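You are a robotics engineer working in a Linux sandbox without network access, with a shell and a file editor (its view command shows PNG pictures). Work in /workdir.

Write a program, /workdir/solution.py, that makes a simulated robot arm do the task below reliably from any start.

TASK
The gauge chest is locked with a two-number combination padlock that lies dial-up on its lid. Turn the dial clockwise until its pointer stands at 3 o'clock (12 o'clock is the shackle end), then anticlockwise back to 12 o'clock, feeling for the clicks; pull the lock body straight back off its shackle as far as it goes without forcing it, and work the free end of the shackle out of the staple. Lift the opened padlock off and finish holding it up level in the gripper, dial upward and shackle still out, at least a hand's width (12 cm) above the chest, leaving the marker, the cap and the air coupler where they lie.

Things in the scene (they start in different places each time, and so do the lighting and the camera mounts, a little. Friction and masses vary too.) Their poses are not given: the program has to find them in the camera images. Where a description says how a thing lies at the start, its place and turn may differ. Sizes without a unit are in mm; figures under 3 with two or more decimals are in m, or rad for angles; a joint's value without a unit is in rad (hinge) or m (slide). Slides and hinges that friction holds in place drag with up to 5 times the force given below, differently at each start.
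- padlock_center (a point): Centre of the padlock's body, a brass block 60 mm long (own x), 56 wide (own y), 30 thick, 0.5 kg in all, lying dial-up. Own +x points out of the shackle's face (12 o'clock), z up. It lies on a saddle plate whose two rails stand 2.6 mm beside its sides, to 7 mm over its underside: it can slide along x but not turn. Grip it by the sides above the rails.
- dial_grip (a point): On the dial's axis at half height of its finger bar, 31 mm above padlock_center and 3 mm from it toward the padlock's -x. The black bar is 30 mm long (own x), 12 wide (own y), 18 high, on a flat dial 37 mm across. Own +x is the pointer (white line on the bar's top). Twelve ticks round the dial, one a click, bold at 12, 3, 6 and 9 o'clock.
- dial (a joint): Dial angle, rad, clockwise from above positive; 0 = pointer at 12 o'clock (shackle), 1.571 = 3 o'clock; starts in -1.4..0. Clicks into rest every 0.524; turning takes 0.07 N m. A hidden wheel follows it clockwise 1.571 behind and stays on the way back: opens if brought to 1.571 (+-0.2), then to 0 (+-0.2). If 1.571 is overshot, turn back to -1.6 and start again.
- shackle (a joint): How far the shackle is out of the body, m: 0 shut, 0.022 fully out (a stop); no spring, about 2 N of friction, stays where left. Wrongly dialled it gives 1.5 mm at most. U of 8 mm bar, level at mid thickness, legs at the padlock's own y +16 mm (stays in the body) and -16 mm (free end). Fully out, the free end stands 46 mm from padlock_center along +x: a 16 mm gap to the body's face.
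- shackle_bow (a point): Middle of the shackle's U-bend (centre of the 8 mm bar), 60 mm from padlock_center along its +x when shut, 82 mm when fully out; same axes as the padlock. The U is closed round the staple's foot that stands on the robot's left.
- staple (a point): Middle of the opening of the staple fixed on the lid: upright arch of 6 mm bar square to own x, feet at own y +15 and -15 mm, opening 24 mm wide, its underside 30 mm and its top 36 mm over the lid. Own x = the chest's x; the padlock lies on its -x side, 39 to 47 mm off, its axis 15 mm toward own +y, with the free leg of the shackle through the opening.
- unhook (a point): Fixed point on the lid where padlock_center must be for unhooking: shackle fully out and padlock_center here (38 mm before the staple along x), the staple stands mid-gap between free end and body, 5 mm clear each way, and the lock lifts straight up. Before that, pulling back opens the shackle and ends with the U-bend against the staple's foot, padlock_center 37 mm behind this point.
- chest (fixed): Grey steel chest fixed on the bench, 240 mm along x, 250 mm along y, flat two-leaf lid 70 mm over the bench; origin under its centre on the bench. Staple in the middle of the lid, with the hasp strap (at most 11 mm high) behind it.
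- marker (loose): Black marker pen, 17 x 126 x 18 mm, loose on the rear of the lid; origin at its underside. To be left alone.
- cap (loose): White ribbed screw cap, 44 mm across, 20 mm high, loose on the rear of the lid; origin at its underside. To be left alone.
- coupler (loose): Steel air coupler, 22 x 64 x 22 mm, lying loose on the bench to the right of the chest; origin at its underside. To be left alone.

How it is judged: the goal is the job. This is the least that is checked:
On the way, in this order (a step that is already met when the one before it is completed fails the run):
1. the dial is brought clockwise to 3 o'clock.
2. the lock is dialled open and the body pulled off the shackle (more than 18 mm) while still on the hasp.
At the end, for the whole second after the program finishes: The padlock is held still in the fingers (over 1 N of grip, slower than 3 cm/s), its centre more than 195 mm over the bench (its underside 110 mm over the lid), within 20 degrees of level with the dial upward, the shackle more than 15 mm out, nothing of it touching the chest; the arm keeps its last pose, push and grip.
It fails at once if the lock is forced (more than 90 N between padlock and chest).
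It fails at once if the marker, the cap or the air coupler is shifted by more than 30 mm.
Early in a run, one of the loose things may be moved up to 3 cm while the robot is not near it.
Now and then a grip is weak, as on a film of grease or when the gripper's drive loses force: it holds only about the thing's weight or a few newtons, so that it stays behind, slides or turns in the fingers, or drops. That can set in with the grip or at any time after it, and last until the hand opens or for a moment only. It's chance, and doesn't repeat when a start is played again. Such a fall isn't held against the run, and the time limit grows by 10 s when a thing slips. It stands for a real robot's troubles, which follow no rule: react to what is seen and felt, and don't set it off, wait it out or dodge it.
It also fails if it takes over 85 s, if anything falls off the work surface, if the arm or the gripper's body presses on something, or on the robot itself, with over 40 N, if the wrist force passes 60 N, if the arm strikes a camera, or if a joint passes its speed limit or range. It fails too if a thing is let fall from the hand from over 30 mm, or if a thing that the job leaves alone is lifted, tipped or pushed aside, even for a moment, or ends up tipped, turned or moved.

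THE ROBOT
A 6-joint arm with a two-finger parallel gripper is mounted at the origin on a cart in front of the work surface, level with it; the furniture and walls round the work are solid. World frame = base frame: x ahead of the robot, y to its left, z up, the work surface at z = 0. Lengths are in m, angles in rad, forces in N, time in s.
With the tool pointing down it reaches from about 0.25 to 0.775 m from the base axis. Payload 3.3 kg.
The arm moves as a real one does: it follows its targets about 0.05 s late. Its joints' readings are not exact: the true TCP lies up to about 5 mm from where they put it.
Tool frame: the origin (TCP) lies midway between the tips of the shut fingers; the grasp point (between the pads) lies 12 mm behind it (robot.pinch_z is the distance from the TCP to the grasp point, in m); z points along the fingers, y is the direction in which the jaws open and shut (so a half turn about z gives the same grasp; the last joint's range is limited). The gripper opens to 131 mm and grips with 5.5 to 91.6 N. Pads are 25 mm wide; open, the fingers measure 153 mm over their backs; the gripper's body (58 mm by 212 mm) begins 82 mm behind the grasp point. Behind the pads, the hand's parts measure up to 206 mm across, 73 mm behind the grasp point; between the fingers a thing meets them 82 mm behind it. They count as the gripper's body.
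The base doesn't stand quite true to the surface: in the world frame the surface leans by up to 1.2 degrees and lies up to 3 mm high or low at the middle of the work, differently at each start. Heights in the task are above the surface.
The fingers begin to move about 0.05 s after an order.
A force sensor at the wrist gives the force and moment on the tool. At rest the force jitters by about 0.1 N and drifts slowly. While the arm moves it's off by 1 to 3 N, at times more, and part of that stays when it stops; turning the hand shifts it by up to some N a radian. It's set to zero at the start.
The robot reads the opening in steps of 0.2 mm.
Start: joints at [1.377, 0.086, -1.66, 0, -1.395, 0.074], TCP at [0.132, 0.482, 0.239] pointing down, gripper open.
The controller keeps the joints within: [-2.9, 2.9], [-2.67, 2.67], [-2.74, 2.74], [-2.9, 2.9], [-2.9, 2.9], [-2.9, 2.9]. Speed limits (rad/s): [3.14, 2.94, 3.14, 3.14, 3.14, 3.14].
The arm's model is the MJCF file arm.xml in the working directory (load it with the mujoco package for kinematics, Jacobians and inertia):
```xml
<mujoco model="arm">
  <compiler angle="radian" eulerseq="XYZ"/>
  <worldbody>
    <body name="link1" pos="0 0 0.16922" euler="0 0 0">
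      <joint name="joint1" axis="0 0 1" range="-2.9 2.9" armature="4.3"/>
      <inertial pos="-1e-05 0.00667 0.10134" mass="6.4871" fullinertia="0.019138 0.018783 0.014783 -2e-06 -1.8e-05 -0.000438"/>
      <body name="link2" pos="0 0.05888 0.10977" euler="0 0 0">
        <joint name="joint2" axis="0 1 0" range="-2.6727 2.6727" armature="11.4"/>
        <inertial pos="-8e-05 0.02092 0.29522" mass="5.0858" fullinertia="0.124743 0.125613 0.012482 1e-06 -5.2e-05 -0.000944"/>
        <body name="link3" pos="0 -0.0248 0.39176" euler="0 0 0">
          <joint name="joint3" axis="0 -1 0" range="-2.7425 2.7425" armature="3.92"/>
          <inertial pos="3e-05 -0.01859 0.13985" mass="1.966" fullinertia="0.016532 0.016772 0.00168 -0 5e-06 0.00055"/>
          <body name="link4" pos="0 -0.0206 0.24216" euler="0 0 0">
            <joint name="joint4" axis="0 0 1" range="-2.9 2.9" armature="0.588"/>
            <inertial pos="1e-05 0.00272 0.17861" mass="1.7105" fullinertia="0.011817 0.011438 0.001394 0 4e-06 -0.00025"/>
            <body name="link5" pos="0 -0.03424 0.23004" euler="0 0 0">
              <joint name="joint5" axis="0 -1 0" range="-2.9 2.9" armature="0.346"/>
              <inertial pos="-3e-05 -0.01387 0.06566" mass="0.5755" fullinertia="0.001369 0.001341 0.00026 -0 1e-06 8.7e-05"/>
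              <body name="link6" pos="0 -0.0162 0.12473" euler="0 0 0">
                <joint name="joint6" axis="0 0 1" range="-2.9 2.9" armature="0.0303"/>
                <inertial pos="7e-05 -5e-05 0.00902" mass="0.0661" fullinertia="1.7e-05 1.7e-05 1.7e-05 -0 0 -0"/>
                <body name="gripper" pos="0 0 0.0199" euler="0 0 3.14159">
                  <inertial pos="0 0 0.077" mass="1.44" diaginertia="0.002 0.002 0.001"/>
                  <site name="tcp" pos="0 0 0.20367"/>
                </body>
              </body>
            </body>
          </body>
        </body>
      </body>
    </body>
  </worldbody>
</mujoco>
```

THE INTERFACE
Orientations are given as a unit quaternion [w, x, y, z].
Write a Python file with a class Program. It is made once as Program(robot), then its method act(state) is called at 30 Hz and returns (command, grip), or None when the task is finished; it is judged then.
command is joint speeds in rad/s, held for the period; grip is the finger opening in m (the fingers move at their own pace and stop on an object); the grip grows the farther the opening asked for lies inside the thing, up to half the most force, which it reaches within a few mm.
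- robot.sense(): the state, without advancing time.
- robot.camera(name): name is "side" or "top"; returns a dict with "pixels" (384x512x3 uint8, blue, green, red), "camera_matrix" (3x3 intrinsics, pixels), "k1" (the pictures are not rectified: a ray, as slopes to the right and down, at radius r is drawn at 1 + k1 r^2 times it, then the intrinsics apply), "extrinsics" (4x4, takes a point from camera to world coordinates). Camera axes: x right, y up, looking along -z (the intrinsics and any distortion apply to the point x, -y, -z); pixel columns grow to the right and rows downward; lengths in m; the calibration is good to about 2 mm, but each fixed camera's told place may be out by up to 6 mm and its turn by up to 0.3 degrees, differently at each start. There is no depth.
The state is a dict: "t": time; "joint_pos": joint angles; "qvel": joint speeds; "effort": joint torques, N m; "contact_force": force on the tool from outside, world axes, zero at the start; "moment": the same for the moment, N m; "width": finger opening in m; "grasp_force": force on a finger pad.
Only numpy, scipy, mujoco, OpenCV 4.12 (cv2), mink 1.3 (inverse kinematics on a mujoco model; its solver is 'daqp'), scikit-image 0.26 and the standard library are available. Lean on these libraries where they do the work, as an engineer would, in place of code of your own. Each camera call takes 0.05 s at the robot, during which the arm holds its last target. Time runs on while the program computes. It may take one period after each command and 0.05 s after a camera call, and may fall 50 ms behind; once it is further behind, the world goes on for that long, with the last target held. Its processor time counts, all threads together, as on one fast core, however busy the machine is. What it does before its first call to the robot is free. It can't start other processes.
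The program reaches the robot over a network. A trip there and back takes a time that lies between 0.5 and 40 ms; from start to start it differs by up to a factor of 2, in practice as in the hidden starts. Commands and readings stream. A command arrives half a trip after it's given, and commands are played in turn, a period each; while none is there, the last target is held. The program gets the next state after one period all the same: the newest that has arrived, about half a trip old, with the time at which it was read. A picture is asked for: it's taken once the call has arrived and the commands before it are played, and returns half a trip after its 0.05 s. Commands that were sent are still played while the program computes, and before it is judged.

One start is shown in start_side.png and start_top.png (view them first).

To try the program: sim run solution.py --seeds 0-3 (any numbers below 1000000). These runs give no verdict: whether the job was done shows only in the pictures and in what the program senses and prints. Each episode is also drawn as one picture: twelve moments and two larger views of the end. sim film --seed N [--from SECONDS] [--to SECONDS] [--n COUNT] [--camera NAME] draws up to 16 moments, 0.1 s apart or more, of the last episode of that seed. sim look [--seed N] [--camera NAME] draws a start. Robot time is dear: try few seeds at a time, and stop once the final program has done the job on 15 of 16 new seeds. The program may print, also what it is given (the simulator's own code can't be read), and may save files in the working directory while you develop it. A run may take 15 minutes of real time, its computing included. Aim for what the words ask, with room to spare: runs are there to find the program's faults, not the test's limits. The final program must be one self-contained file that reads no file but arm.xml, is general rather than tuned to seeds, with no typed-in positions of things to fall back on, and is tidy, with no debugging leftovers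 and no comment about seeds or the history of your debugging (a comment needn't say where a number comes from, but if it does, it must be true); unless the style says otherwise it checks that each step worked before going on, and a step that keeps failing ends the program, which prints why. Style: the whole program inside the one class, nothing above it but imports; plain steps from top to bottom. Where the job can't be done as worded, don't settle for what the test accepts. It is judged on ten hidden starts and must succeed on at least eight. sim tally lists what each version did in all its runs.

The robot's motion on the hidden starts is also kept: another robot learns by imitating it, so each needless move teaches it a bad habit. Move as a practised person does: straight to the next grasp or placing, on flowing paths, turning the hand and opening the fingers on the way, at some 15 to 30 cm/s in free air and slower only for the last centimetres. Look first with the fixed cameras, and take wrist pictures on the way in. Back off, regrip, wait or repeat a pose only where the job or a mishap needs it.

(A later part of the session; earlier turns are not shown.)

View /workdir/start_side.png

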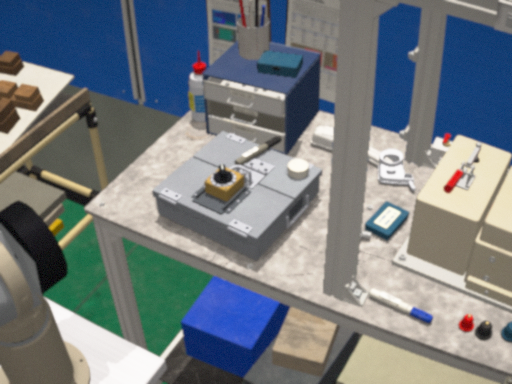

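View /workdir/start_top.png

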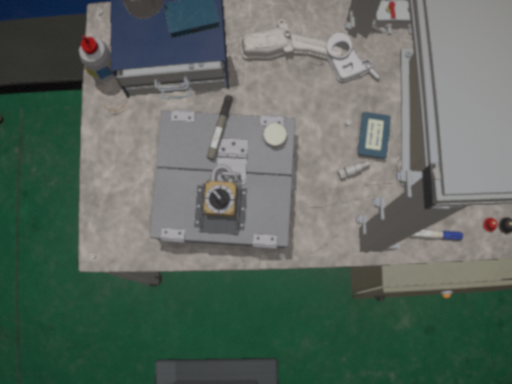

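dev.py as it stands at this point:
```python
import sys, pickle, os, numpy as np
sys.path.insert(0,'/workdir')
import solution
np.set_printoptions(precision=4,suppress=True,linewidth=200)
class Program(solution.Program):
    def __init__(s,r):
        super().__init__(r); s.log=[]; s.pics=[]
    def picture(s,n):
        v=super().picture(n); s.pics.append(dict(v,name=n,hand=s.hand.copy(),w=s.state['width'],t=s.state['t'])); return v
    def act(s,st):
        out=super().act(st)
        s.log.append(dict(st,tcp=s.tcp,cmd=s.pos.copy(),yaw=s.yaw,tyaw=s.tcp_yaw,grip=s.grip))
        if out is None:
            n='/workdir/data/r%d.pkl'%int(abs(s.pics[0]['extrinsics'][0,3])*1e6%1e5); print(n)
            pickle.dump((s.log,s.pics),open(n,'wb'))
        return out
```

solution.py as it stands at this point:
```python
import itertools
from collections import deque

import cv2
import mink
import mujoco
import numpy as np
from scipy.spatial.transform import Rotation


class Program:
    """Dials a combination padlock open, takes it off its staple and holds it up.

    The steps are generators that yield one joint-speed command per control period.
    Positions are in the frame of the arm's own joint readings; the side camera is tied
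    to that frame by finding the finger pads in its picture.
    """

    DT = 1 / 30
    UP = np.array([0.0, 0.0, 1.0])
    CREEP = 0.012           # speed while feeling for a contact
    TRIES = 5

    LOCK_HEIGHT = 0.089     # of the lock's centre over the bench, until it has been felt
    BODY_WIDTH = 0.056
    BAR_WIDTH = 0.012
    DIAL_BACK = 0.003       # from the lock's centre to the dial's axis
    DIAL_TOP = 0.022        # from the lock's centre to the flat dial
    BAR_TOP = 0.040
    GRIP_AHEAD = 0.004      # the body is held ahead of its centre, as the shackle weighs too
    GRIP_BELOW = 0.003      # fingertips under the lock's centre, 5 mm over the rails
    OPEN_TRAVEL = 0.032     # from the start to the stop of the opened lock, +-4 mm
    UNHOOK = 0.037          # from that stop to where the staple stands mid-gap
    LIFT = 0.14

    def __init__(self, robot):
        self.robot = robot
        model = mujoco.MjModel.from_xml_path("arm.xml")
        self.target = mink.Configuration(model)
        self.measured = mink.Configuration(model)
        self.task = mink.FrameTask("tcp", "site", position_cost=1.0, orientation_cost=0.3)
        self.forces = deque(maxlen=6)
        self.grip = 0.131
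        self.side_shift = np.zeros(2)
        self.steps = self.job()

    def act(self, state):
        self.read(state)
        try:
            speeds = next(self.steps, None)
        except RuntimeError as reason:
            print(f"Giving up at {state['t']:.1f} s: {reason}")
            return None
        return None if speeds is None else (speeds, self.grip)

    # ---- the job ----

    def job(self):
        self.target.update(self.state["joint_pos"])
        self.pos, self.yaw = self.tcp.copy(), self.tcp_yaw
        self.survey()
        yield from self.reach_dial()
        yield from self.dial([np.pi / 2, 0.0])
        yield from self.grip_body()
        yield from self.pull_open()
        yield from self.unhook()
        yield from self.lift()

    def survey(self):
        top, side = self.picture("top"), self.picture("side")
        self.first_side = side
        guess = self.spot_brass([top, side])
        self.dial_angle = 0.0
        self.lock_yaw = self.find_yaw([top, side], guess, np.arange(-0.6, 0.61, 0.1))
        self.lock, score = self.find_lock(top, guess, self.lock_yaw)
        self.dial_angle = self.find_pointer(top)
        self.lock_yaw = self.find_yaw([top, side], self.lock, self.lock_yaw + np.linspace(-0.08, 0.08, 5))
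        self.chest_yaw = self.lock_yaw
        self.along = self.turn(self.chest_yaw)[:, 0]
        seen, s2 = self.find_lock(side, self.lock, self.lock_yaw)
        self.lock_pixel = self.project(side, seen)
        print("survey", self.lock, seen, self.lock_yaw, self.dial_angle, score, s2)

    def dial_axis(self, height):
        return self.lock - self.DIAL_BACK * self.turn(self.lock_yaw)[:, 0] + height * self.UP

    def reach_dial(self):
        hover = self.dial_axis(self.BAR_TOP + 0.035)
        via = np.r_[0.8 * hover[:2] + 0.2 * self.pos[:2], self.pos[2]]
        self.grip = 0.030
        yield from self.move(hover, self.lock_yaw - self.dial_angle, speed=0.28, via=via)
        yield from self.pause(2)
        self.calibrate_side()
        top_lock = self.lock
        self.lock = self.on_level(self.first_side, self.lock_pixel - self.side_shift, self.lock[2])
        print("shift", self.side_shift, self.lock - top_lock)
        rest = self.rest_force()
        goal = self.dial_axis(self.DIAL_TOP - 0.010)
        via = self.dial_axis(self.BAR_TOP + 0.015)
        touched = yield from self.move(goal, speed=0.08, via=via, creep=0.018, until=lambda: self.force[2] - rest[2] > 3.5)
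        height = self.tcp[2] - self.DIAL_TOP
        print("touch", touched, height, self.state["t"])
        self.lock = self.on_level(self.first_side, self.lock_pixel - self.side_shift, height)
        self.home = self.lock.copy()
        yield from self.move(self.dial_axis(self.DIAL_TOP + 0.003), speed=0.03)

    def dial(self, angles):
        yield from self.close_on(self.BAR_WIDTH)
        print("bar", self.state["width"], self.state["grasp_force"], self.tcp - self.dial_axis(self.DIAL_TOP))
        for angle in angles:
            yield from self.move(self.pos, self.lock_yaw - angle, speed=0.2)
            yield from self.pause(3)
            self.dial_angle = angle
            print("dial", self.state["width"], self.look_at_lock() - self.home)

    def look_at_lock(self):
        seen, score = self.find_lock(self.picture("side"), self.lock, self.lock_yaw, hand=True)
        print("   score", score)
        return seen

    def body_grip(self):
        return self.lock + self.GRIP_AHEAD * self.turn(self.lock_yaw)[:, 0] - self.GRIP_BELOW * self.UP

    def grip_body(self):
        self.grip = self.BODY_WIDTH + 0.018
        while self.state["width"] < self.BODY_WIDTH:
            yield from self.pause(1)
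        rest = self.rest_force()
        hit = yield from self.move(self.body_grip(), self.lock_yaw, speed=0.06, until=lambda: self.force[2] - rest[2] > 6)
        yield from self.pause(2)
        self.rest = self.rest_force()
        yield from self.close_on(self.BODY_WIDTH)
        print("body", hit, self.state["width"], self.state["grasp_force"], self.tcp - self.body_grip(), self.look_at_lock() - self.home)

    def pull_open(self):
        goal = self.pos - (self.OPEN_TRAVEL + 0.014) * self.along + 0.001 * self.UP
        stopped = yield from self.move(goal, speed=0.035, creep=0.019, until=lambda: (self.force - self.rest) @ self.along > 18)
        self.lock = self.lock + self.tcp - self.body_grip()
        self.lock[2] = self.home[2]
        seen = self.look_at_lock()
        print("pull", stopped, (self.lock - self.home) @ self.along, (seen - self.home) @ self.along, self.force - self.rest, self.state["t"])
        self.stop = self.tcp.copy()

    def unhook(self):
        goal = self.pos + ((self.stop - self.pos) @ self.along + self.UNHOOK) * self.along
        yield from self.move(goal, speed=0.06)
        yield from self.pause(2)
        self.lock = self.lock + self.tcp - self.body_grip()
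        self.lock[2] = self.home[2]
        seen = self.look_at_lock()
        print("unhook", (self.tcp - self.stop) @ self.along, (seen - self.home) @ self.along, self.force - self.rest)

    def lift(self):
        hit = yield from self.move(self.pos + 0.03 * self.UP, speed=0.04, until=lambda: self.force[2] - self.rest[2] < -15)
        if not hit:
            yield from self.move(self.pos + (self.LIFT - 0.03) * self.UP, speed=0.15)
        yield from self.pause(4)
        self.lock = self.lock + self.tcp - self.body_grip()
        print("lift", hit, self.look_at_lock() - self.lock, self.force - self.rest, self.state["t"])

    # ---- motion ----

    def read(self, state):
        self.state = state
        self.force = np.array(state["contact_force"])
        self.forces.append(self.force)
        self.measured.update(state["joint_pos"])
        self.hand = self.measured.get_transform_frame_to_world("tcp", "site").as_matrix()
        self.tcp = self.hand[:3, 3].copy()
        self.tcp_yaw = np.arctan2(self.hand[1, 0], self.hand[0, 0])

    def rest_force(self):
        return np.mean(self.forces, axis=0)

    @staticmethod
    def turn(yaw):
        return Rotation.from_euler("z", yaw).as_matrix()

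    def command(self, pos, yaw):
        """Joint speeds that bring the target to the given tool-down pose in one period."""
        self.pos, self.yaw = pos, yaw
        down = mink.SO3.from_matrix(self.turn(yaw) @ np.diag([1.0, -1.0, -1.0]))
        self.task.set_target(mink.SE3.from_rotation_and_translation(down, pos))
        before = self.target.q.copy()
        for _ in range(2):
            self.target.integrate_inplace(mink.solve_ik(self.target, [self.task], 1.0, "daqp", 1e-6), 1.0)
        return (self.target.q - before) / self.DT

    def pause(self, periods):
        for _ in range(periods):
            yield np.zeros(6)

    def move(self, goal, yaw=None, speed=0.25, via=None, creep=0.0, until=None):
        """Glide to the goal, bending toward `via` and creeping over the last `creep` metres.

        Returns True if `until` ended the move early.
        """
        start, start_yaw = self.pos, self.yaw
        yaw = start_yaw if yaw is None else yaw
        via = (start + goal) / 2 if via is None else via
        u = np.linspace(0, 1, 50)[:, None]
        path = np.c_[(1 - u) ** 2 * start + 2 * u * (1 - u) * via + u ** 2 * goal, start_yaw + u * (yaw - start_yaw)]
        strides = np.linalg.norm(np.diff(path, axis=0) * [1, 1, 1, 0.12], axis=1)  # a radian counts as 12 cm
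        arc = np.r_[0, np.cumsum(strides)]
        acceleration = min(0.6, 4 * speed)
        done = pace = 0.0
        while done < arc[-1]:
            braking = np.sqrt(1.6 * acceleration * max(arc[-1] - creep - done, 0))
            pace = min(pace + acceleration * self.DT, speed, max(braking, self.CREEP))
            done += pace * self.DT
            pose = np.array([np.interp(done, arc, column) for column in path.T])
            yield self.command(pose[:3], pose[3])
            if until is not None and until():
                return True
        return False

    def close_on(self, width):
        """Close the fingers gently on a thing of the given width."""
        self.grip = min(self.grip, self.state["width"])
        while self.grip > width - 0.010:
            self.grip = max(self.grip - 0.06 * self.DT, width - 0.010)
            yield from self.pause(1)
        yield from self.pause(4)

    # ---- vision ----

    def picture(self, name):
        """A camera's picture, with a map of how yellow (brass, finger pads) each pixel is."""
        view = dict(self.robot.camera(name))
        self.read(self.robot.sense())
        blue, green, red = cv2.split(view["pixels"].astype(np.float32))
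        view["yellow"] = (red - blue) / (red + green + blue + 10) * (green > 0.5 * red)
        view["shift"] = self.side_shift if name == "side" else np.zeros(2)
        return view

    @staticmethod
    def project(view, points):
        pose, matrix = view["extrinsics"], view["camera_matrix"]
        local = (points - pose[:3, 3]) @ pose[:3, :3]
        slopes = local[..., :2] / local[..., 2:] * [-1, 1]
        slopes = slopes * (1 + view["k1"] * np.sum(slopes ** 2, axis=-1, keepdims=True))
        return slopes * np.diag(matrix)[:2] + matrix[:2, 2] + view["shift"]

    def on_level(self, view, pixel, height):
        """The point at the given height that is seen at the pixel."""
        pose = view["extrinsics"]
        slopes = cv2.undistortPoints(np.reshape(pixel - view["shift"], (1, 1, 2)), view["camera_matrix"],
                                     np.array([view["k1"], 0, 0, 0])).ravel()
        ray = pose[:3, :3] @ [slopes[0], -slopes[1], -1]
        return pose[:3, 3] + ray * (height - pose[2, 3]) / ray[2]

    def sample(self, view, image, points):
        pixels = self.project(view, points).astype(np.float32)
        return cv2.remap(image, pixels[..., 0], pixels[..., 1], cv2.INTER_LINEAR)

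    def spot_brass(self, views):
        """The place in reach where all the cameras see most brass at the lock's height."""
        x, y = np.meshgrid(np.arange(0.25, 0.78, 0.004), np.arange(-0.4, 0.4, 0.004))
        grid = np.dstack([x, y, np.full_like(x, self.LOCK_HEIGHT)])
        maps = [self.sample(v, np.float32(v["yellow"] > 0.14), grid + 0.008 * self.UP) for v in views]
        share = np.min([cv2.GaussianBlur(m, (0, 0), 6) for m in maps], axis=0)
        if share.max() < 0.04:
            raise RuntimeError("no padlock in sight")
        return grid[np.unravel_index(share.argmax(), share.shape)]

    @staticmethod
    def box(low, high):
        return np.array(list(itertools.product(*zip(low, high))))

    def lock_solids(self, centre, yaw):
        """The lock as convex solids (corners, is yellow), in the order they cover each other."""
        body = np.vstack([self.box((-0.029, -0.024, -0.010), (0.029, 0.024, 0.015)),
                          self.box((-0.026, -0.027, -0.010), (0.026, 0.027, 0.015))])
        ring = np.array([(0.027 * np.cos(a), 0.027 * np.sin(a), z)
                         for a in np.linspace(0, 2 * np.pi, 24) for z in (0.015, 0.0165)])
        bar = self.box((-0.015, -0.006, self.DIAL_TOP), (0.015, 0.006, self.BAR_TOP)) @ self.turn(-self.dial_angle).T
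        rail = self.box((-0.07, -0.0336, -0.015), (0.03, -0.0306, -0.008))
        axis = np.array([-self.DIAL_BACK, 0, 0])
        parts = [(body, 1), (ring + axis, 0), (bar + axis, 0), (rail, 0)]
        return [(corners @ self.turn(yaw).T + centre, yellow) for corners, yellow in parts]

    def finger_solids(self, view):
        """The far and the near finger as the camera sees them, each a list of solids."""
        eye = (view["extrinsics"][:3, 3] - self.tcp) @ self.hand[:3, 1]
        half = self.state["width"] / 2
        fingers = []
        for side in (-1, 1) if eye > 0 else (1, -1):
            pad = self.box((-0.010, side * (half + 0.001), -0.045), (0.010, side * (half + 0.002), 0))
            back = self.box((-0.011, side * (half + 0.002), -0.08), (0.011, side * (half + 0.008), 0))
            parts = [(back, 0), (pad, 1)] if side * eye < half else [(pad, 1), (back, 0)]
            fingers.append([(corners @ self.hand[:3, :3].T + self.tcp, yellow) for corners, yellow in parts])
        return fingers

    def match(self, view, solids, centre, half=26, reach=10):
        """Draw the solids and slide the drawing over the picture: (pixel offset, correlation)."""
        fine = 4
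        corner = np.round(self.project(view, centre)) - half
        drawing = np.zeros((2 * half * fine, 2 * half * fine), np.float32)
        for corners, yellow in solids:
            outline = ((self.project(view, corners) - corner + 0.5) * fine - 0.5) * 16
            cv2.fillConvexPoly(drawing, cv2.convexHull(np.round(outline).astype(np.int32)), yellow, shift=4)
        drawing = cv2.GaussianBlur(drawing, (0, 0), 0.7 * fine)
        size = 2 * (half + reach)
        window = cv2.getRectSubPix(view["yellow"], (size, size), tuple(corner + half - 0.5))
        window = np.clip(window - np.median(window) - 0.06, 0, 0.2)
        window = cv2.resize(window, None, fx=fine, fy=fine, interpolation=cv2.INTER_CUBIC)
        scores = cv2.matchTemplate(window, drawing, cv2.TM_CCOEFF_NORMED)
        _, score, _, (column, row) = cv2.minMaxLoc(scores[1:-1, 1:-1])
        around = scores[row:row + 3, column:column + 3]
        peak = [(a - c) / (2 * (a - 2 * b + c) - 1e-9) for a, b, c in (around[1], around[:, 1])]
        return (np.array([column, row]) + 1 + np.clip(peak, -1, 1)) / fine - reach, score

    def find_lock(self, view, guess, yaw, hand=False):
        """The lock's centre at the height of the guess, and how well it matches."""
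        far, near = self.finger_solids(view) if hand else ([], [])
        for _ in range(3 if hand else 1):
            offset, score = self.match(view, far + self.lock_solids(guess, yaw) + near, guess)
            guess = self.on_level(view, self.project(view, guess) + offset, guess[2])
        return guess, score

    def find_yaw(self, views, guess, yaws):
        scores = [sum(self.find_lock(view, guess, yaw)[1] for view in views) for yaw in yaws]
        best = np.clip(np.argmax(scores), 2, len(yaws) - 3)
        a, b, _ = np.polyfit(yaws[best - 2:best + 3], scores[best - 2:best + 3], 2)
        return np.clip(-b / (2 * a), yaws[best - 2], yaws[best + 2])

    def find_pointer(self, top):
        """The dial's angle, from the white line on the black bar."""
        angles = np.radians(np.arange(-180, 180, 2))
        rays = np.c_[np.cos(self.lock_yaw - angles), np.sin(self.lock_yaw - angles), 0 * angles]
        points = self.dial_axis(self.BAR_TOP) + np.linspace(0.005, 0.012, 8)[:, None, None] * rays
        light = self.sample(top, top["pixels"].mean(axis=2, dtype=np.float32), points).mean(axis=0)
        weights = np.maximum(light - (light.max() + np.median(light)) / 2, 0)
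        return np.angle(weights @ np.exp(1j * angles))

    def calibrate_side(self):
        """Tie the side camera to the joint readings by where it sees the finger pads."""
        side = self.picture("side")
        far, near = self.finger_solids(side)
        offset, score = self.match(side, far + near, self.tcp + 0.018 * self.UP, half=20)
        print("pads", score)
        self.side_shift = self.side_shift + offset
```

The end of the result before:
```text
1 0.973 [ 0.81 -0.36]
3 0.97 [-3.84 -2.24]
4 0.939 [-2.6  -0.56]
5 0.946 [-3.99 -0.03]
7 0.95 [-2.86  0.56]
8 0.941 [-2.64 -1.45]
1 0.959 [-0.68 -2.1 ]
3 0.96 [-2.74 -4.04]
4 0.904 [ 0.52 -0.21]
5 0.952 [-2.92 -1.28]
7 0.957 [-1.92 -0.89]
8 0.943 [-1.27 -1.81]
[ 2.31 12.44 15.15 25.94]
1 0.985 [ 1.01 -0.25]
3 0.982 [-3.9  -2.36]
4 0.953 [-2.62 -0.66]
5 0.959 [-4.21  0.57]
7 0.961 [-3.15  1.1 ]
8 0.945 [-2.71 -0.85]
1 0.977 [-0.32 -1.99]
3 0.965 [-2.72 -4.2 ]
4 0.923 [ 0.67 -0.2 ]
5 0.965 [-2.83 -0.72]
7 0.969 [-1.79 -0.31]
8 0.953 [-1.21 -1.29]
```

```bash
cd /workdir; cat > solution.py <<'E'
import itertools
from collections import deque

import cv2
import mink
import mujoco
import numpy as np
from scipy.spatial.transform import Rotation


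class Program:
    """Dials a combination padlock open, takes it off its staple and holds it up.

    The steps are generators that yield one joint-speed command per control period.
    Positions are in the frame of the arm's own joint readings; the side camera is tied
    to that frame by finding the finger pads in its picture.
    """

    class Mishap(Exception):
        """A step went wrong in a way that a fresh grip may put right."""

    DT = 1 / 30
    UP = np.array([0.0, 0.0, 1.0])
    TRIES = 5
    CREEP = 0.012           # speed while feeling for a contact
    SENSOR_ARM = 0.2        # from the wrist sensor to the pads

    LOCK_HEIGHT = 0.090     # of the lock's centre over the bench, until it has been felt
    BODY_WIDTH = 0.056
    BAR_WIDTH = 0.012
    DIAL_BACK = 0.003       # from the lock's centre to the dial's axis
    DIAL_TOP = 0.022        # from the lock's centre to the flat dial
    BAR_TOP = 0.040
    TWIST = 0.07            # the body turns this far between its rails before the dial does
    GRIP_AHEAD = 0.004      # the body is held ahead of its centre, as the shackle weighs too
    GRIP_BELOW = 0.003      # fingertips under the lock's centre, 5 mm over the rails
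    SHUT_TRAVEL = 0.0115    # from the start to the stop of a lock that stayed shut, +-4 mm
    OPEN_TRAVEL = 0.032     # the same for an opened lock
    STOP_FORCE = 19.0       # well over the shackle's drag, well under forcing it
    UNHOOK = 0.037          # from the opened lock's stop to where the staple stands mid-gap
    LIFT = 0.14

    def __init__(self, robot):
        self.robot = robot
        model = mujoco.MjModel.from_xml_path("arm.xml")
        self.target = mink.Configuration(model)
        self.measured = mink.Configuration(model)
        self.task = mink.FrameTask("tcp", "site", position_cost=1.0, orientation_cost=0.3)
        self.wrenches = deque(maxlen=6)
        self.grip = 0.131
        self.side_shift = np.zeros(2)   # pixels between the side camera's calibration and the arm
        self.dial_angle = 0.0
        self.stop = None                # the lock's centre when pulled fully open
        self.on_saddle = True
        self.steps = self.job()

    def act(self, state):
        self.read(state)
        try:
            speeds = next(self.steps, None)
        except RuntimeError as reason:
            print(f"Giving up at {state['t']:.1f} s: {reason}.")
            return None
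        return None if speeds is None else (speeds, self.grip)

    # ---- the job ----

    def job(self):
        self.target.update(self.state["joint_pos"])
        self.pos, self.yaw = self.tcp, np.arctan2(self.hand[1, 0], self.hand[0, 0])
        self.survey()
        self.start = yield from self.grip_dial()
        yield from self.turn_dial(np.pi / 2, 0.0)
        for _ in range(self.TRIES):
            try:
                yield from self.grip_body()
                if self.on_saddle:
                    if self.stop is None:
                        yield from self.pull_open()
                    yield from self.unhook()
                yield from self.lift()
                print(f"Holding the opened padlock up at {self.state['t']:.1f} s.")
                return
            except self.Mishap as mishap:
                self.note(mishap)
                yield from self.set_down()
        raise RuntimeError("the padlock could not be taken off")

    def note(self, what):
        print(f"At {self.state['t']:.1f} s {what}.")

    def survey(self):
        """Find the lock, its heading and its pointer with both cameras."""
        views = top, _ = self.picture("top"), self.picture("side")
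        guess = self.spot_brass(views, np.array([0.5, 0.0, self.LOCK_HEIGHT]), 0.3)
        self.lock_yaw = self.find_yaw(views, guess, np.linspace(-0.7, 0.7, 13))
        self.lock, score = self.find_lock(top, guess, self.lock_yaw)
        self.dial_angle = self.find_pointer(top)
        if score < 0.7 or not -1.8 < self.dial_angle < 0.4:
            raise RuntimeError("the padlock and its pointer were not made out")
        self.lock_yaw = self.chest_yaw = self.find_yaw(views, self.lock, self.lock_yaw + np.linspace(-0.08, 0.08, 5))
        self.along, self.across = self.turn(self.chest_yaw).T[:2]

    def grip_dial(self):
        """Come down astride the bar until the fingertips feel the dial, and close on it.

        Returns where the lock lay.
        """
        for _ in range(self.TRIES):
            hover = self.on_lock(-self.DIAL_BACK, self.BAR_TOP + 0.04)
            via = np.r_[0.8 * hover[:2] + 0.2 * self.pos[:2], max(self.pos[2], hover[2])]
            self.grip = 0.030
            yield from self.move(hover, self.lock_yaw - self.dial_angle, speed=0.28, via=via)
            yield from self.pause(2)
            side = self.picture("side")
            self.tie_to_pads(side)
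            self.lock, score = self.find_lock(side, self.lock, self.lock_yaw, hand=True)
            if score < 0.7:
                raise RuntimeError("the side camera does not see the padlock")

            self.tare()
            touched = yield from self.move(self.on_lock(-self.DIAL_BACK, self.DIAL_TOP - 0.011), speed=0.09, creep=0.019,
                                           via=self.on_lock(-self.DIAL_BACK, self.BAR_TOP + 0.015),
                                           until=lambda: self.load[2] > 3.5)
            height = self.tcp[2] - self.DIAL_TOP
            if not touched or height > self.lock[2] + 0.010:
                self.note("the fingers did not come down on the dial")
                continue

            # The felt height fixes how far along the camera's line of sight the lock lies.
            self.lock = self.on_level(side, self.project(side, self.lock), height)
            yield from self.move(self.on_lock(-self.DIAL_BACK, self.DIAL_TOP + 0.0025), speed=0.03)
            yield from self.close_on(self.BAR_WIDTH)
            if self.state["width"] > self.BAR_WIDTH - 0.002:
                return self.lock
            self.note("the fingers missed the bar")
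        raise RuntimeError("the dial could not be gripped")

    def turn_dial(self, *angles):
        """Turn the pointer to each angle in turn, feeling that the bar follows and clicks."""
        for angle in angles:
            sense = np.sign(angle - self.dial_angle)
            goal = self.lock_yaw - angle - sense * self.TWIST
            torques = []

            def slipping():
                torques.append(sense * self.state["moment"][2])
                return not self.holds(self.BAR_WIDTH)

            for _ in range(self.TRIES):
                if not slipping():
                    yield from self.move(self.pos, goal, speed=0.19, give=np.eye(3), until=slipping)
                    yield from self.pause(2)
                    if not slipping():
                        break
                self.note("the grip on the dial gave way")
                yield from self.open_to(self.BAR_WIDTH + 0.016)
                yield from self.close_on(self.BAR_WIDTH)
            else:
                raise RuntimeError("the dial keeps slipping")
            clicks, _ = find_peaks(torques, prominence=0.05, distance=5)
            if len(clicks) == 0:
                raise RuntimeError("the dial does not click")
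            self.dial_angle = angle
        self.lock = np.r_[(self.tcp + self.DIAL_BACK * self.along)[:2], self.lock[2]]

    def grip_body(self):
        """Open the fingers, bring them down beside the body and close on it."""
        yield from self.open_to(self.BODY_WIDTH + (0.020 if self.on_saddle else 0.030))
        goal = self.on_lock(self.GRIP_AHEAD, -self.GRIP_BELOW)
        if self.pos[2] > goal[2] + 0.06:
            yield from self.move(goal + 0.05 * self.UP, self.lock_yaw, speed=0.2)
        self.tare()
        blocked = yield from self.move(goal, self.lock_yaw, speed=0.06, via=np.r_[goal[:2], self.pos[2]], creep=0.003,
                                       until=lambda: self.load[2] > 7)
        if blocked and self.tcp[2] > goal[2] + 0.006:
            yield from self.move(self.pos + 0.04 * self.UP, speed=0.1)
            raise self.Mishap("the fingers did not get down beside the body")
        self.tare()
        yield from self.close_on(self.BODY_WIDTH)
        if not self.holds(self.BODY_WIDTH):
            raise self.Mishap("the body is not firmly held")
        self.held = self.lock - self.tcp
        self.look_at_held()

    def pull_open(self):
        """Pull the body back until the shackle's bend is felt to stop against the staple."""
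        nearest = (self.lock - self.start) @ self.along + self.OPEN_TRAVEL - 0.004
        goal = self.pos - (nearest + 0.015) * self.along + 0.001 * self.UP
        yield from self.move(goal, speed=0.035, creep=0.015, give=np.outer(self.across, self.across),
                             until=lambda: self.load[:3] @ self.along > self.STOP_FORCE or not self.holds(self.BODY_WIDTH))
        stopped = self.load[:3] @ self.along > self.STOP_FORCE
        slip = self.look_at_held()
        if not stopped:
            raise self.Mishap("the body slipped before the stop was felt")
        if (self.start - self.lock) @ self.along < (self.SHUT_TRAVEL + self.OPEN_TRAVEL) / 2:
            yield from self.dial_afresh()
            raise self.Mishap("the lock had stayed shut and was dialled afresh")
        self.stop = self.lock
        if slip > 0.004:
            raise self.Mishap("the body slid in the fingers")

    def dial_afresh(self):
        """Let go of the body, clear the hidden wheel and dial the combination again."""
        yield from self.move(self.pos + 0.004 * self.along, speed=0.03)
        yield from self.open_to(self.BODY_WIDTH + 0.020)
        yield from self.move(self.pos + 0.04 * self.UP, speed=0.15)
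        yield from self.grip_dial()
        yield from self.turn_dial(-1.6, np.pi / 2, 0.0)

    def unhook(self):
        """Slide the opened lock forward until the staple stands in the gap of its shackle."""
        def short():
            return self.UNHOOK - (self.lock - self.stop) @ self.along

        if abs(short()) > 0.001:
            goal = self.pos + ((self.tcp - self.pos) @ self.along + short()) * self.along
            yield from self.move(goal, speed=0.06, give=np.outer(self.across, self.across),
                                 until=lambda: self.load[:3] @ self.along < -12 or not self.holds(self.BODY_WIDTH))
            yield from self.pause(2)
            self.look_at_held()
        if abs(short()) > 0.003:
            raise self.Mishap("the lock did not arrive at the gap")

    def lift(self):
        """Lift straight up, slowly past the staple, and see that the lock came along level."""
        low = self.pos

        def trouble():
            weight = -np.mean(self.wrenches, axis=0)[2] + self.rest[2]
            left_behind = weight < 1.5 and self.tcp[2] > low[2] + 0.008
            return left_behind or self.load[2] < -18 or not self.holds(self.BODY_WIDTH)

        troubled = yield from self.move(low + self.LIFT * self.UP, speed=0.16, ease=0.022, until=trouble)
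        if self.load[2] < -18:
            self.stop = None
            raise self.Mishap("the shackle caught on the staple")
        if troubled:
            raise self.Mishap("the lock slipped on the way up")
        yield from self.pause(3)
        if self.look_at_held() > 0.006 or abs(self.find_pitch()) > 0.2 or not self.holds(self.BODY_WIDTH):
            raise self.Mishap("the lock shifted in the fingers")

    def set_down(self):
        """After a mishap: lower the lock if it is still in the fingers, let go and find it again."""
        def between_fingers():
            return self.state["width"] > self.BODY_WIDTH - 0.004

        floor = np.r_[self.pos[:2], self.start[2] - self.GRIP_BELOW]
        if self.grip < self.BODY_WIDTH and between_fingers() and self.pos[2] > floor[2] + 0.003:
            yield from self.move(floor, speed=0.08, creep=0.008, until=lambda: self.load[2] > 3 or not between_fingers())
        fell = not between_fingers()
        yield from self.open_to(self.BODY_WIDTH + 0.020)
        yield from self.pause(10 if fell else 2)

        side = self.picture("side")
        guess = self.spot_brass([side], np.r_[self.tcp[:2], self.start[2]], 0.15)
        guess, _ = self.find_lock(side, guess, self.lock_yaw, hand=True)
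        yaw = self.find_yaw([side], guess, self.lock_yaw + np.linspace(-0.7, 0.7, 13), hand=True)
        self.lock, score = self.find_lock(side, guess, yaw, hand=True)
        if score < 0.7:
            raise RuntimeError("the padlock no longer lies dial-up in sight")
        self.on_saddle = abs((self.lock - self.start) @ self.across) < 0.006 and abs(yaw - self.chest_yaw) < 0.15
        self.lock_yaw = self.chest_yaw if self.on_saddle else yaw

    # ---- feel and motion ----

    def read(self, state):
        self.state = state
        self.wrenches.append(np.r_[state["contact_force"], state["moment"]])
        self.measured.update(state["joint_pos"])
        self.hand = self.measured.get_transform_frame_to_world("tcp", "site").as_matrix()
        self.tcp = self.hand[:3, 3].copy()

    def tare(self):
        self.rest = np.mean(self.wrenches, axis=0)

    @property
    def load(self):
        """Force and moment on the hand since the last tare."""
        return self.wrenches[-1] - self.rest

    def holds(self, width):
        return abs(self.state["width"] - width) < 0.002 and self.state["grasp_force"] > 15

    @staticmethod
    def turn(yaw, pitch=0.0):
        return Rotation.from_euler("ZY", [yaw, pitch]).as_matrix()

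    def on_lock(self, ahead, above):
        return self.lock + self.turn(self.lock_yaw) @ [ahead, 0, above]

    def command(self, pos, yaw):
        """Joint speeds that bring the target to the given tool-down pose in one period."""
        self.pos, self.yaw = pos, yaw
        down = mink.SO3.from_matrix(self.turn(yaw) @ np.diag([1.0, -1.0, -1.0]))
        self.task.set_target(mink.SE3.from_rotation_and_translation(down, pos))
        before = self.target.q.copy()
        for _ in range(2):
            self.target.integrate_inplace(mink.solve_ik(self.target, [self.task], 1.0, "daqp", 1e-6), 1.0)
        return (self.target.q - before) / self.DT

    def pause(self, periods):
        for _ in range(periods):
            yield np.zeros(6)

    def give_way(self):
        """One period's step along a sideways push, read from the moment, which drifts less than the force."""
        push = np.array([-self.load[4], self.load[3], 0]) / self.SENSOR_ARM
        return push * max(1 - 2.5 / (np.linalg.norm(push) + 1e-9), 0) * 0.0005 * self.DT

    def move(self, goal, yaw=None, speed=0.25, via=None, ease=0.0, creep=0.0, give=None, until=None):
        """Glide to the goal, bending toward `via`; returns True if `until` ended the move early.

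        The first `ease` metres are taken slowly and the last `creep` metres at feeling speed.
        `give` projects onto the directions in which the hand yields to a push.
        """
        yaw = self.yaw if yaw is None else yaw
        via = (self.pos + goal) / 2 if via is None else via
        u = np.linspace(0, 1, 50)[:, None]
        path = np.c_[(1 - u) ** 2 * self.pos + 2 * u * (1 - u) * via + u ** 2 * goal, self.yaw + u * (yaw - self.yaw)]
        strides = np.linalg.norm(np.diff(path, axis=0) * [1, 1, 1, 0.12], axis=1)  # a radian counts as 12 cm
        arc = np.r_[0, np.cumsum(strides)]
        done, pace, drift = 0.0, 0.0, np.zeros(3)
        while done < arc[-1]:
            cruise = 0.04 if done < ease else speed
            acceleration = min(0.6, 4 * cruise)
            braking = np.sqrt(1.6 * acceleration * max(arc[-1] - creep - done, 0))
            pace = min(pace + acceleration * self.DT, cruise, max(braking, self.CREEP))
            done += pace * self.DT
            if give is not None:
                drift += give @ self.give_way()
            pose = np.array([np.interp(done, arc, column) for column in path.T])
            yield self.command(pose[:3] + drift, pose[3])
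            if until is not None and until():
                return True
        return False

    def open_to(self, width):
        self.grip = width
        for _ in range(30):
            if self.state["width"] > width - 0.008:
                return
            yield from self.pause(1)
        raise RuntimeError("the fingers do not open")

    def close_on(self, width):
        """Close the fingers gently on a thing of the given width, letting it centre the hand."""
        openings = np.arange(self.state["width"], width - 0.010, -0.06 * self.DT)
        for self.grip in np.r_[openings, [width - 0.010] * 3]:
            yield self.command(self.pos + self.give_way(), self.yaw)

    # ---- vision ----

    def picture(self, name):
        """A camera's picture, with a map of how yellow (brass, finger pads) each pixel is."""
        view = dict(self.robot.camera(name))
        self.read(self.robot.sense())
        blue, green, red = cv2.split(view["pixels"].astype(np.float32))
        view["yellow"] = (red - blue) / (red + green + blue + 10) * (green > 0.5 * red)
        view["shift"] = self.side_shift if name == "side" else np.zeros(2)
        return view

    @staticmethod
    def project(view, points):
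        pose, matrix = view["extrinsics"], view["camera_matrix"]
        local = (points - pose[:3, 3]) @ pose[:3, :3]
        slopes = local[..., :2] / local[..., 2:] * [-1, 1]
        slopes = slopes * (1 + view["k1"] * np.sum(slopes ** 2, axis=-1, keepdims=True))
        return slopes * np.diag(matrix)[:2] + matrix[:2, 2] + view["shift"]

    @staticmethod
    def on_level(view, pixel, height):
        """The point at the given height that is seen at the pixel."""
        pose = view["extrinsics"]
        slopes = cv2.undistortPoints(np.reshape(pixel - view["shift"], (1, 1, 2)), view["camera_matrix"],
                                     np.array([view["k1"], 0, 0, 0])).ravel()
        ray = pose[:3, :3] @ [slopes[0], -slopes[1], -1]
        return pose[:3, 3] + ray * (height - pose[2, 3]) / ray[2]

    def sample(self, view, image, points):
        pixels = self.project(view, points).astype(np.float32)
        return cv2.remap(image, pixels[..., 0], pixels[..., 1], cv2.INTER_LINEAR)

    def spot_brass(self, views, middle, half):
        """The place in a level square where all the views show most brass."""
        x, y = np.meshgrid(*2 * [np.arange(-half, half, 0.004)])
        grid = middle + np.dstack([x, y, 0 * x])
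        maps = [self.sample(view, np.float32(view["yellow"] > 0.14), grid) for view in views]
        share = np.min([cv2.GaussianBlur(brass, (0, 0), 7) for brass in maps], axis=0)
        if share.max() < 0.03:
            raise RuntimeError("no padlock is in sight")
        return grid[np.unravel_index(share.argmax(), share.shape)]

    @staticmethod
    def box(low, high):
        return np.array(list(itertools.product(*zip(low, high))))

    def lock_solids(self, centre, yaw, pitch):
        """The lock as convex solids (corners, is yellow), in the order they cover each other."""
        body = np.vstack([self.box((-0.027, -0.025, -0.0125), (0.027, 0.025, 0.015)),
                          self.box((-0.029, -0.024, -0.010), (0.029, 0.024, 0.013)),
                          self.box((-0.026, -0.027, -0.010), (0.026, 0.027, 0.013))])
        ring = np.array([(0.026 * np.cos(a), 0.026 * np.sin(a), z)
                         for a in np.linspace(0, 2 * np.pi, 24) for z in (0.015, 0.0165)])
        bar = self.box((-0.015, -0.006, self.DIAL_TOP), (0.015, 0.006, self.BAR_TOP)) @ self.turn(-self.dial_angle).T
        axis = np.array([-self.DIAL_BACK, 0, 0])
        parts = [(body, 1), (ring + axis, 0), (bar + axis, 0)]
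        if self.on_saddle and centre[2] < self.LOCK_HEIGHT + 0.015:
            parts.append((self.box((-0.07, -0.0336, -0.015), (0.03, -0.0306, -0.008)), 0))  # the near rail
        return [(corners @ self.turn(yaw, pitch).T + centre, yellow) for corners, yellow in parts]

    def finger_solids(self, view):
        """The far and the near finger as the camera sees them, each a list of solids."""
        eye = (view["extrinsics"][:3, 3] - self.tcp) @ self.hand[:3, 1]
        half = self.state["width"] / 2
        fingers = []
        for side in (-1, 1) if eye > 0 else (1, -1):
            pad = self.box((-0.010, side * (half + 0.001), -0.047), (0.010, side * (half + 0.002), -0.0023))
            back = self.box((-0.011, side * (half + 0.002), -0.08), (0.011, side * (half + 0.008), 0))
            parts = [(back, 0), (pad, 1)] if side * eye < half else [(pad, 1), (back, 0)]
            fingers.append([(corners @ self.hand[:3, :3].T + self.tcp, yellow) for corners, yellow in parts])
        return fingers

    def match(self, view, solids, centre, half, reach=12):
        """Draw the solids and slide the drawing over the picture: (pixel offset, correlation)."""
        fine = 4
        corner = np.round(self.project(view, centre)) - half
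        drawing = np.zeros((2 * half * fine, 2 * half * fine), np.float32)
        for corners, yellow in solids:
            outline = ((self.project(view, corners) - corner + 0.5) * fine - 0.5) * 16
            cv2.fillConvexPoly(drawing, cv2.convexHull(np.round(outline).astype(np.int32)), yellow, shift=4)
        drawing = cv2.GaussianBlur(drawing, (0, 0), 0.7 * fine)
        size = 2 * (half + reach)
        window = cv2.getRectSubPix(view["yellow"], (size, size), tuple(corner + half - 0.5))
        window = np.clip(window - np.median(window) - 0.06, 0, 0.2)
        window = cv2.resize(window, None, fx=fine, fy=fine, interpolation=cv2.INTER_CUBIC)
        scores = cv2.matchTemplate(window, drawing, cv2.TM_CCOEFF_NORMED)
        _, score, _, (column, row) = cv2.minMaxLoc(scores[1:-1, 1:-1])
        around = scores[row:row + 3, column:column + 3]
        peak = [(a - c) / (2 * (a - 2 * b + c) - 1e-9) for a, b, c in (around[1], around[:, 1])]
        return (np.array([column, row]) + 1 + np.clip(peak, -1, 1)) / fine - reach, score

    def find_lock(self, view, guess, yaw, pitch=0.0, hand=False):
        """The lock's centre at the height of the guess, and how well it matches."""
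        far, near = self.finger_solids(view) if hand else ([], [])
        for _ in range(3 if hand else 1):
            offset, score = self.match(view, far + self.lock_solids(guess, yaw, pitch) + near, guess, 26)
            guess = self.on_level(view, self.project(view, guess) + offset, guess[2])
        return guess, score

    @staticmethod
    def best(angles, scores):
        """The top of a parabola through the five scores round the highest."""
        middle = np.clip(np.argmax(scores), 2, len(angles) - 3)
        near = slice(middle - 2, middle + 3)
        fine = np.linspace(angles[middle - 2], angles[middle + 2], 81)
        return fine[np.argmax(np.polyval(np.polyfit(angles[near], scores[near], 2), fine))]

    def find_yaw(self, views, guess, yaws, hand=False):
        return self.best(yaws, [sum(self.find_lock(view, guess, yaw, hand=hand)[1] for view in views) for yaw in yaws])

    def find_pitch(self):
        pitches = np.linspace(-0.45, 0.45, 7)
        return self.best(pitches, [self.find_lock(self.side, self.lock, self.lock_yaw, p, hand=True)[1] for p in pitches])

    def find_pointer(self, top):
        """The dial's angle, from the white line on the black bar."""
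        angles = np.radians(np.arange(-180, 180, 2))
        rays = np.c_[np.cos(self.lock_yaw - angles), np.sin(self.lock_yaw - angles), 0 * angles]
        points = self.on_lock(-self.DIAL_BACK, self.BAR_TOP) + np.linspace(0.005, 0.012, 8)[:, None, None] * rays
        light = self.sample(top, top["pixels"].mean(axis=2, dtype=np.float32), points).mean(axis=0)
        weights = np.maximum(light - (light.max() + np.median(light)) / 2, 0)
        return np.angle(weights @ np.exp(1j * angles))

    def tie_to_pads(self, side):
        """Correct the side camera by where it sees the finger pads."""
        far, near = self.finger_solids(side)
        offset, score = self.match(side, far + near, self.tcp + 0.026 * self.UP, 19)
        if score < 0.6:
            raise RuntimeError("the side camera does not see the finger pads")
        side["shift"] = self.side_shift = self.side_shift + offset

    def look_at_held(self):
        """Find the held lock again; returns how far it has moved in the fingers since the last look."""
        self.side = self.picture("side")
        expected = self.tcp + self.held
        self.lock, score = self.find_lock(self.side, expected, self.lock_yaw, hand=True)
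        if score < 0.7:
            raise self.Mishap("the lock is not where the fingers should have it")
        self.held = self.lock - self.tcp
        return np.linalg.norm(self.lock - expected)
E
sed -i 's/^from scipy.spatial/from scipy.signal import find_peaks\nfrom scipy.spatial/' solution.py
cat > dev.py <<'E'
import sys, pickle, os, numpy as np
sys.path.insert(0,'/workdir')
import importlib, solution
importlib.reload(solution)
np.set_printoptions(precision=1,suppress=True,linewidth=200)
_fp=solution.find_peaks
def fp(t,**k):
    r=_fp(t,**k); print('clicks',r[0],np.round(r[1]['prominences']*100)); return r
solution.find_peaks=fp
class Program(solution.Program):
    def __init__(s,r):
        super().__init__(r); s.log=[]; s.pics=[]
    def picture(s,n):
        v=super().picture(n); v.update(name=n,hand=s.hand.copy(),w=s.state['width'],t=s.state['t']); s.pics.append(v); return v
    def survey(s):
        super().survey(); print('survey',s.lock*1e3,round(s.lock_yaw,3),round(s.dial_angle,3))
    def match(s,*a,**k):
        r=super().match(*a,**k); s.sc=round(r[1],3); return r
    def tie_to_pads(s,v):
        super().tie_to_pads(v); print('pads',s.sc,s.side_shift)
    def turn_dial(s,*a):
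        l=s.lock; yield from super().turn_dial(*a); print('dialled',l*1e3,(s.lock-l)*1e3)
    def look_at_held(s):
        r=super().look_at_held(); R=s.turn(s.chest_yaw); print(' look %.1f'%s.state['t'],s.sc,'slip %.1f'%(r*1e3),'held',s.held@R*1e3,'from start',(s.lock-s.start)@R*1e3,'F',s.load[:3]@R); return r
    def find_pitch(s,*a):
        r=super().find_pitch(*a); print(' pitch',round(r,3)); return r
    def set_down(s):
        yield from super().set_down(); print(' refound',s.sc,(s.lock-s.start)@s.turn(s.chest_yaw)*1e3,round(s.lock_yaw-s.chest_yaw,2),s.on_saddle)
    def act(s,st):
        out=super().act(st)
        s.log.append(dict(st,tcp=s.tcp,cmd=s.pos.copy(),yaw=s.yaw,tyaw=np.arctan2(s.hand[1,0],s.hand[0,0]),grip=s.grip))
        if out is None:
            n='/workdir/data/r%d.pkl'%int(abs(s.pics[0]['extrinsics'][0,3])*1e6%1e5); print(n)
            pickle.dump((s.log,s.pics),open(n,'wb'))
        return out
E
sim run dev.py --seeds 1-6
```

```text
seed 1: ran (18.51 s, 0.28 s of it while the program computed)
  peaks (forces smoothed over 0.04 s; joint_speed as a share of its limit): {'wrist_N': 43.11, 'joint_speed': 0.55}
  printed:
    survey [513.5 -92.6  90. ] 0.154 -0.445
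    pads 0.941 [1.2 2.7]
    clicks [ 3 17 27 37] [13. 50. 57. 61.]
    clicks [ 6 11 20 30] [ 6. 70. 37. 39.]
    dialled [ 520.3 -100.9   90. ] [0.6 0.3 0. ]
     look 10.8 0.961 slip 0.3 held [-4.5  0.   2.6] from start [ 0.6  0.5 -0. ] F [-0.5 -1.   1.1]
     look 12.6 0.959 slip 0.2 held [-4.4  0.1  2.6] from start [-29.7  -0.6   0.6] F [20.8 -0.5 -0.7]
     look 13.0 0.963 slip 0.1 held [-4.4  0.2  2.6] from start [-29.4  -0.5   0.4] F [-21.7   5.6  36.7]
    At 13.0 s the lock did not arrive at the gap.
     refound 0.967 [-28.8  -0.8   0. ] 0.0 True
     look 14.4 0.964 slip 0.5 held [-4.6  0.4  2.6] from start [-28.9  -0.3  -0. ] F [ 1.2  1.1 -1.1]
     look 15.4 0.964 slip 0.1 held [-4.5  0.5  2.6] from start [ 8.2 -0.2 -0.4] F [-1.4  2.4 -6.6]
     look 17.1 0.941 slip 1.6 held [-3.  -0.1  2.6] from start [  9.9  -0.7 141.6] F [-0.3 -0.  -6.5]
     pitch -0.015
    Holding the opened padlock up at 17.1 s.
    /workdir/data/r23032.pkl
seed 2: ran (19.25 s, 0.34 s of it while the program computed)
  peaks (forces smoothed over 0.04 s; joint_speed as a share of its limit): {'wrist_N': 38.39, 'joint_speed': 0.51}
  printed:
    survey [503.3 -82.4  90. ] -0.144 -1.009
    pads 0.978 [-3.5 -1.8]
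    clicks [ 3 15 25 35 45] [ 9. 11. 12. 10. 14.]
    clicks [ 8 20 30] [25. 16.  9.]
    dialled [500.9 -85.   89.8] [ 0.8 -0.   0. ]
     look 11.1 0.957 slip 2.0 held [-6.4 -0.3  2.6] from start [-1.2  0.   0. ] F [-0.5 -1.4  1.3]
     look 13.1 0.95 slip 0.2 held [-6.2 -0.2  2.6] from start [-33.8  -1.6   0.1] F [20.8  0.6 -6.3]
     look 13.6 0.945 slip 0.6 held [-6.1  0.4  2.6] from start [-32.1  -1.2  -0.2] F [-20.6   2.9  32.5]
    At 13.6 s the lock did not arrive at the gap.
     refound 0.958 [-32.   -1.3   0. ] 0.0 True
     look 15.1 0.948 slip 0.1 held [-4.5  0.4  2.8] from start [-32.1  -1.3   0. ] F [ 0.5 -1.  -3.2]
     look 16.1 0.949 slip 0.3 held [-4.6  0.7  2.8] from start [3.9 0.3 0. ] F [-0.3  1.2 -3.7]
     look 17.8 0.927 slip 1.1 held [-4.2 -0.3  2.8] from start [  4.3  -1.9 141.6] F [-0.2  0.2 -6. ]
     pitch -0.022
    Holding the opened padlock up at 17.8 s.
    /workdir/data/r81448.pkl
seed 3: ran (18.9 s, 0.27 s of it while the program computed)
  peaks (forces smoothed over 0.04 s; joint_speed as a share of its limit): {'wrist_N': 40.71, 'joint_speed': 0.53}
  printed:
    survey [503.4 -27.9  90. ] -0.222 -1.273
    pads 0.984 [0.4 1.8]
    clicks [13 23 33 43 53] [41. 44. 50. 50. 51.]
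    clicks [20 30] [44. 50.]
    dialled [505.3 -24.1  88.1] [0.1 1.6 0. ]
     look 11.2 0.938 slip 2.3 held [-6.6 -1.   2.6] from start [-2.4  0.7 -0. ] F [ 0.7 -0.9  0.5]
     look 12.8 0.932 slip 0.3 held [-6.8 -1.1  2.6] from start [-30.1  -1.2  -0.3] F [21.2 -2.1 -7.3]
     look 13.2 0.927 slip 0.6 held [-6.6 -0.6  2.6] from start [-29.   -0.6  -0.6] F [-23.1  -4.2  32.9]
    At 13.2 s the lock did not arrive at the gap.
     refound 0.94 [-29.3  -0.6  -0. ] 0.0 True
     look 14.8 0.924 slip 0.4 held [-4.7 -0.5  2.7] from start [-29.2  -1.   -0. ] F [ 0.8  1.7 -2.1]
     look 15.8 0.936 slip 0.7 held [-5.1 -0.   2.7] from start [6.3 0.2 0.4] F [-7.9 -0.5  8.5]
     look 17.5 0.908 slip 1.0 held [-5.5 -0.9  2.7] from start [  6.9  -1.3 141.6] F [ 0.2  0.1 -5.6]
     pitch -0.008
    Holding the opened padlock up at 17.5 s.
    /workdir/data/r73845.pkl
seed 4: ran (18.64 s, 0.32 s of it while the program computed)
  peaks (forces smoothed over 0.04 s; joint_speed as a share of its limit): {'wrist_N': 37.34, 'joint_speed': 0.52}
  printed:
    survey [ 531.  -117.9   90. ] -0.177 -0.483
    pads 0.978 [-1.8  2.6]
    clicks [ 7 16 25 35 49] [30. 15. 13. 23. 25.]
    clicks [ 8 19 30] [21. 31. 33.]
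    dialled [ 537.8 -121.5   92.8] [-1.   2.3  0. ]
     look 10.7 0.948 slip 1.6 held [-5.2 -1.5  2.6] from start [-2.2  0.8 -0. ] F [0.1 0.1 1.4]
     look 12.7 0.959 slip 0.2 held [-5.4 -1.6  2.6] from start [-33.8  -0.5   0.5] F [20.5 -0.5 -1.8]
     look 13.1 0.954 slip 0.8 held [-5.7 -0.9  2.6] from start [-32.2  -0.1   0.2] F [-19.9   2.   31.7]
    At 13.1 s the lock did not arrive at the gap.
     refound 0.952 [-31.4  -0.3  -0. ] 0.0 True
     look 14.6 0.956 slip 0.7 held [-5.  -0.8  2.5] from start [-31.7  -1.    0. ] F [0.8 2.  0.5]
     look 15.5 0.946 slip 0.4 held [-4.8 -0.4  2.5] from start [ 4.  -0.3 -0.4] F [-4.   2.7 -0.7]
     look 17.2 0.927 slip 2.2 held [-3.5 -2.3  2.5] from start [  5.5  -2.7 141.5] F [-0.4 -0.2 -4.8]
     pitch -0.03
    Holding the opened padlock up at 17.2 s.
    /workdir/data/r18536.pkl
seed 5: ran (21.81 s, 0.7 s of it while the program computed)
  peaks (forces smoothed over 0.04 s; joint_speed as a share of its limit): {'wrist_N': 44.92, 'joint_speed': 0.52}
  printed:
    survey [487.3 -92.4  90. ] -0.113 -0.419
    pads 0.986 [-3.  -0.5]
    clicks [15 25 35] [31. 34. 44.]
    clicks [10 20 30] [54. 33. 36.]
    dialled [488.9 -95.7  90.1] [-0.5  3.3  0. ]
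     look 10.8 0.961 slip 2.7 held [-4.9 -2.8  2.6] from start [-1.4  0.5  0. ] F [ 0.  -0.3  1. ]
     look 12.3 0.959 slip 0.3 held [-5.  -3.1  2.6] from start [-28.5  -1.3   0.2] F [20.6 -1.6 -4.8]
     look 12.8 0.957 slip 0.5 held [-4.8 -2.8  2.6] from start [-27.6  -0.9  -0.1] F [-24.2   0.8  37.8]
    At 12.8 s the lock did not arrive at the gap.
     refound 0.959 [-27.5  -1.7  -0. ] 0.0 True
     look 14.3 0.958 slip 0.8 held [-5.7 -2.2  2.6] from start [-26.7  -1.8  -0. ] F [7.6 9.1 4. ]
     look 14.6 0.962 slip 0.7 held [-6.3 -1.8  2.6] from start [-24.4  -1.2  -0.2] F [-11.9   7.1  10.8]
    At 14.6 s the lock did not arrive at the gap.
     refound 0.964 [-23.8  -2.2   0. ] 0.0 True
     look 16.1 0.961 slip 0.5 held [-4.9 -1.9  2.6] from start [-23.5  -1.8  -0. ] F [ 2.4 10.9 -2.4]
     look 16.4 0.961 slip 0.2 held [-4.7 -1.9  2.6] from start [-23.1  -1.7  -0.1] F [-19.    9.4  18.1]
    At 16.4 s the lock did not arrive at the gap.
     refound 0.963 [-23.3  -2.    0. ] 0.0 True
     look 17.9 0.96 slip 0.2 held [-4.5 -2.   2.7] from start [-23.3  -1.8  -0. ] F [0.5 9.3 0.5]
     look 18.3 0.96 slip 0.2 held [-4.3 -1.9  2.7] from start [-23.   -1.6   0. ] F [-21.4   9.5  20.1]
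    At 18.3 s the lock did not arrive at the gap.
     refound 0.963 [-23.1  -1.9   0. ] 0.0 True
     look 19.8 0.957 slip 0.2 held [-4.6 -2.   2.7] from start [-23.3  -1.8   0. ] F [0.7 7.6 0.4]
     look 20.1 0.96 slip 0.2 held [-4.4 -1.8  2.7] from start [-22.9  -1.6   0.1] F [-21.2  11.   20. ]
    At 20.1 s the lock did not arrive at the gap.
     refound 0.966 [-23.   -1.9   0. ] 0.0 True
    Giving up at 20.3 s: the padlock could not be taken off.
    /workdir/data/r77268.pkl
seed 6: ran (1.41 s)
  peaks (forces smoothed over 0.04 s; joint_speed as a share of its limit): {'wrist_N': 0.02, 'joint_speed': 0.0}
  printed:
    Giving up at 0.0 s: no padlock is in sight.
    /workdir/data/r4644.pkl
seed 1 drawn, picture: /workdir/pics/film_15_1.png
seed 2 drawn, picture: /workdir/pics/film_15_2.png
seed 3 drawn, picture: /workdir/pics/film_15_3.png
seed 4 drawn, picture: /workdir/pics/film_15_4.png
seed 5 drawn, picture: /workdir/pics/film_15_5.png
6 run
```

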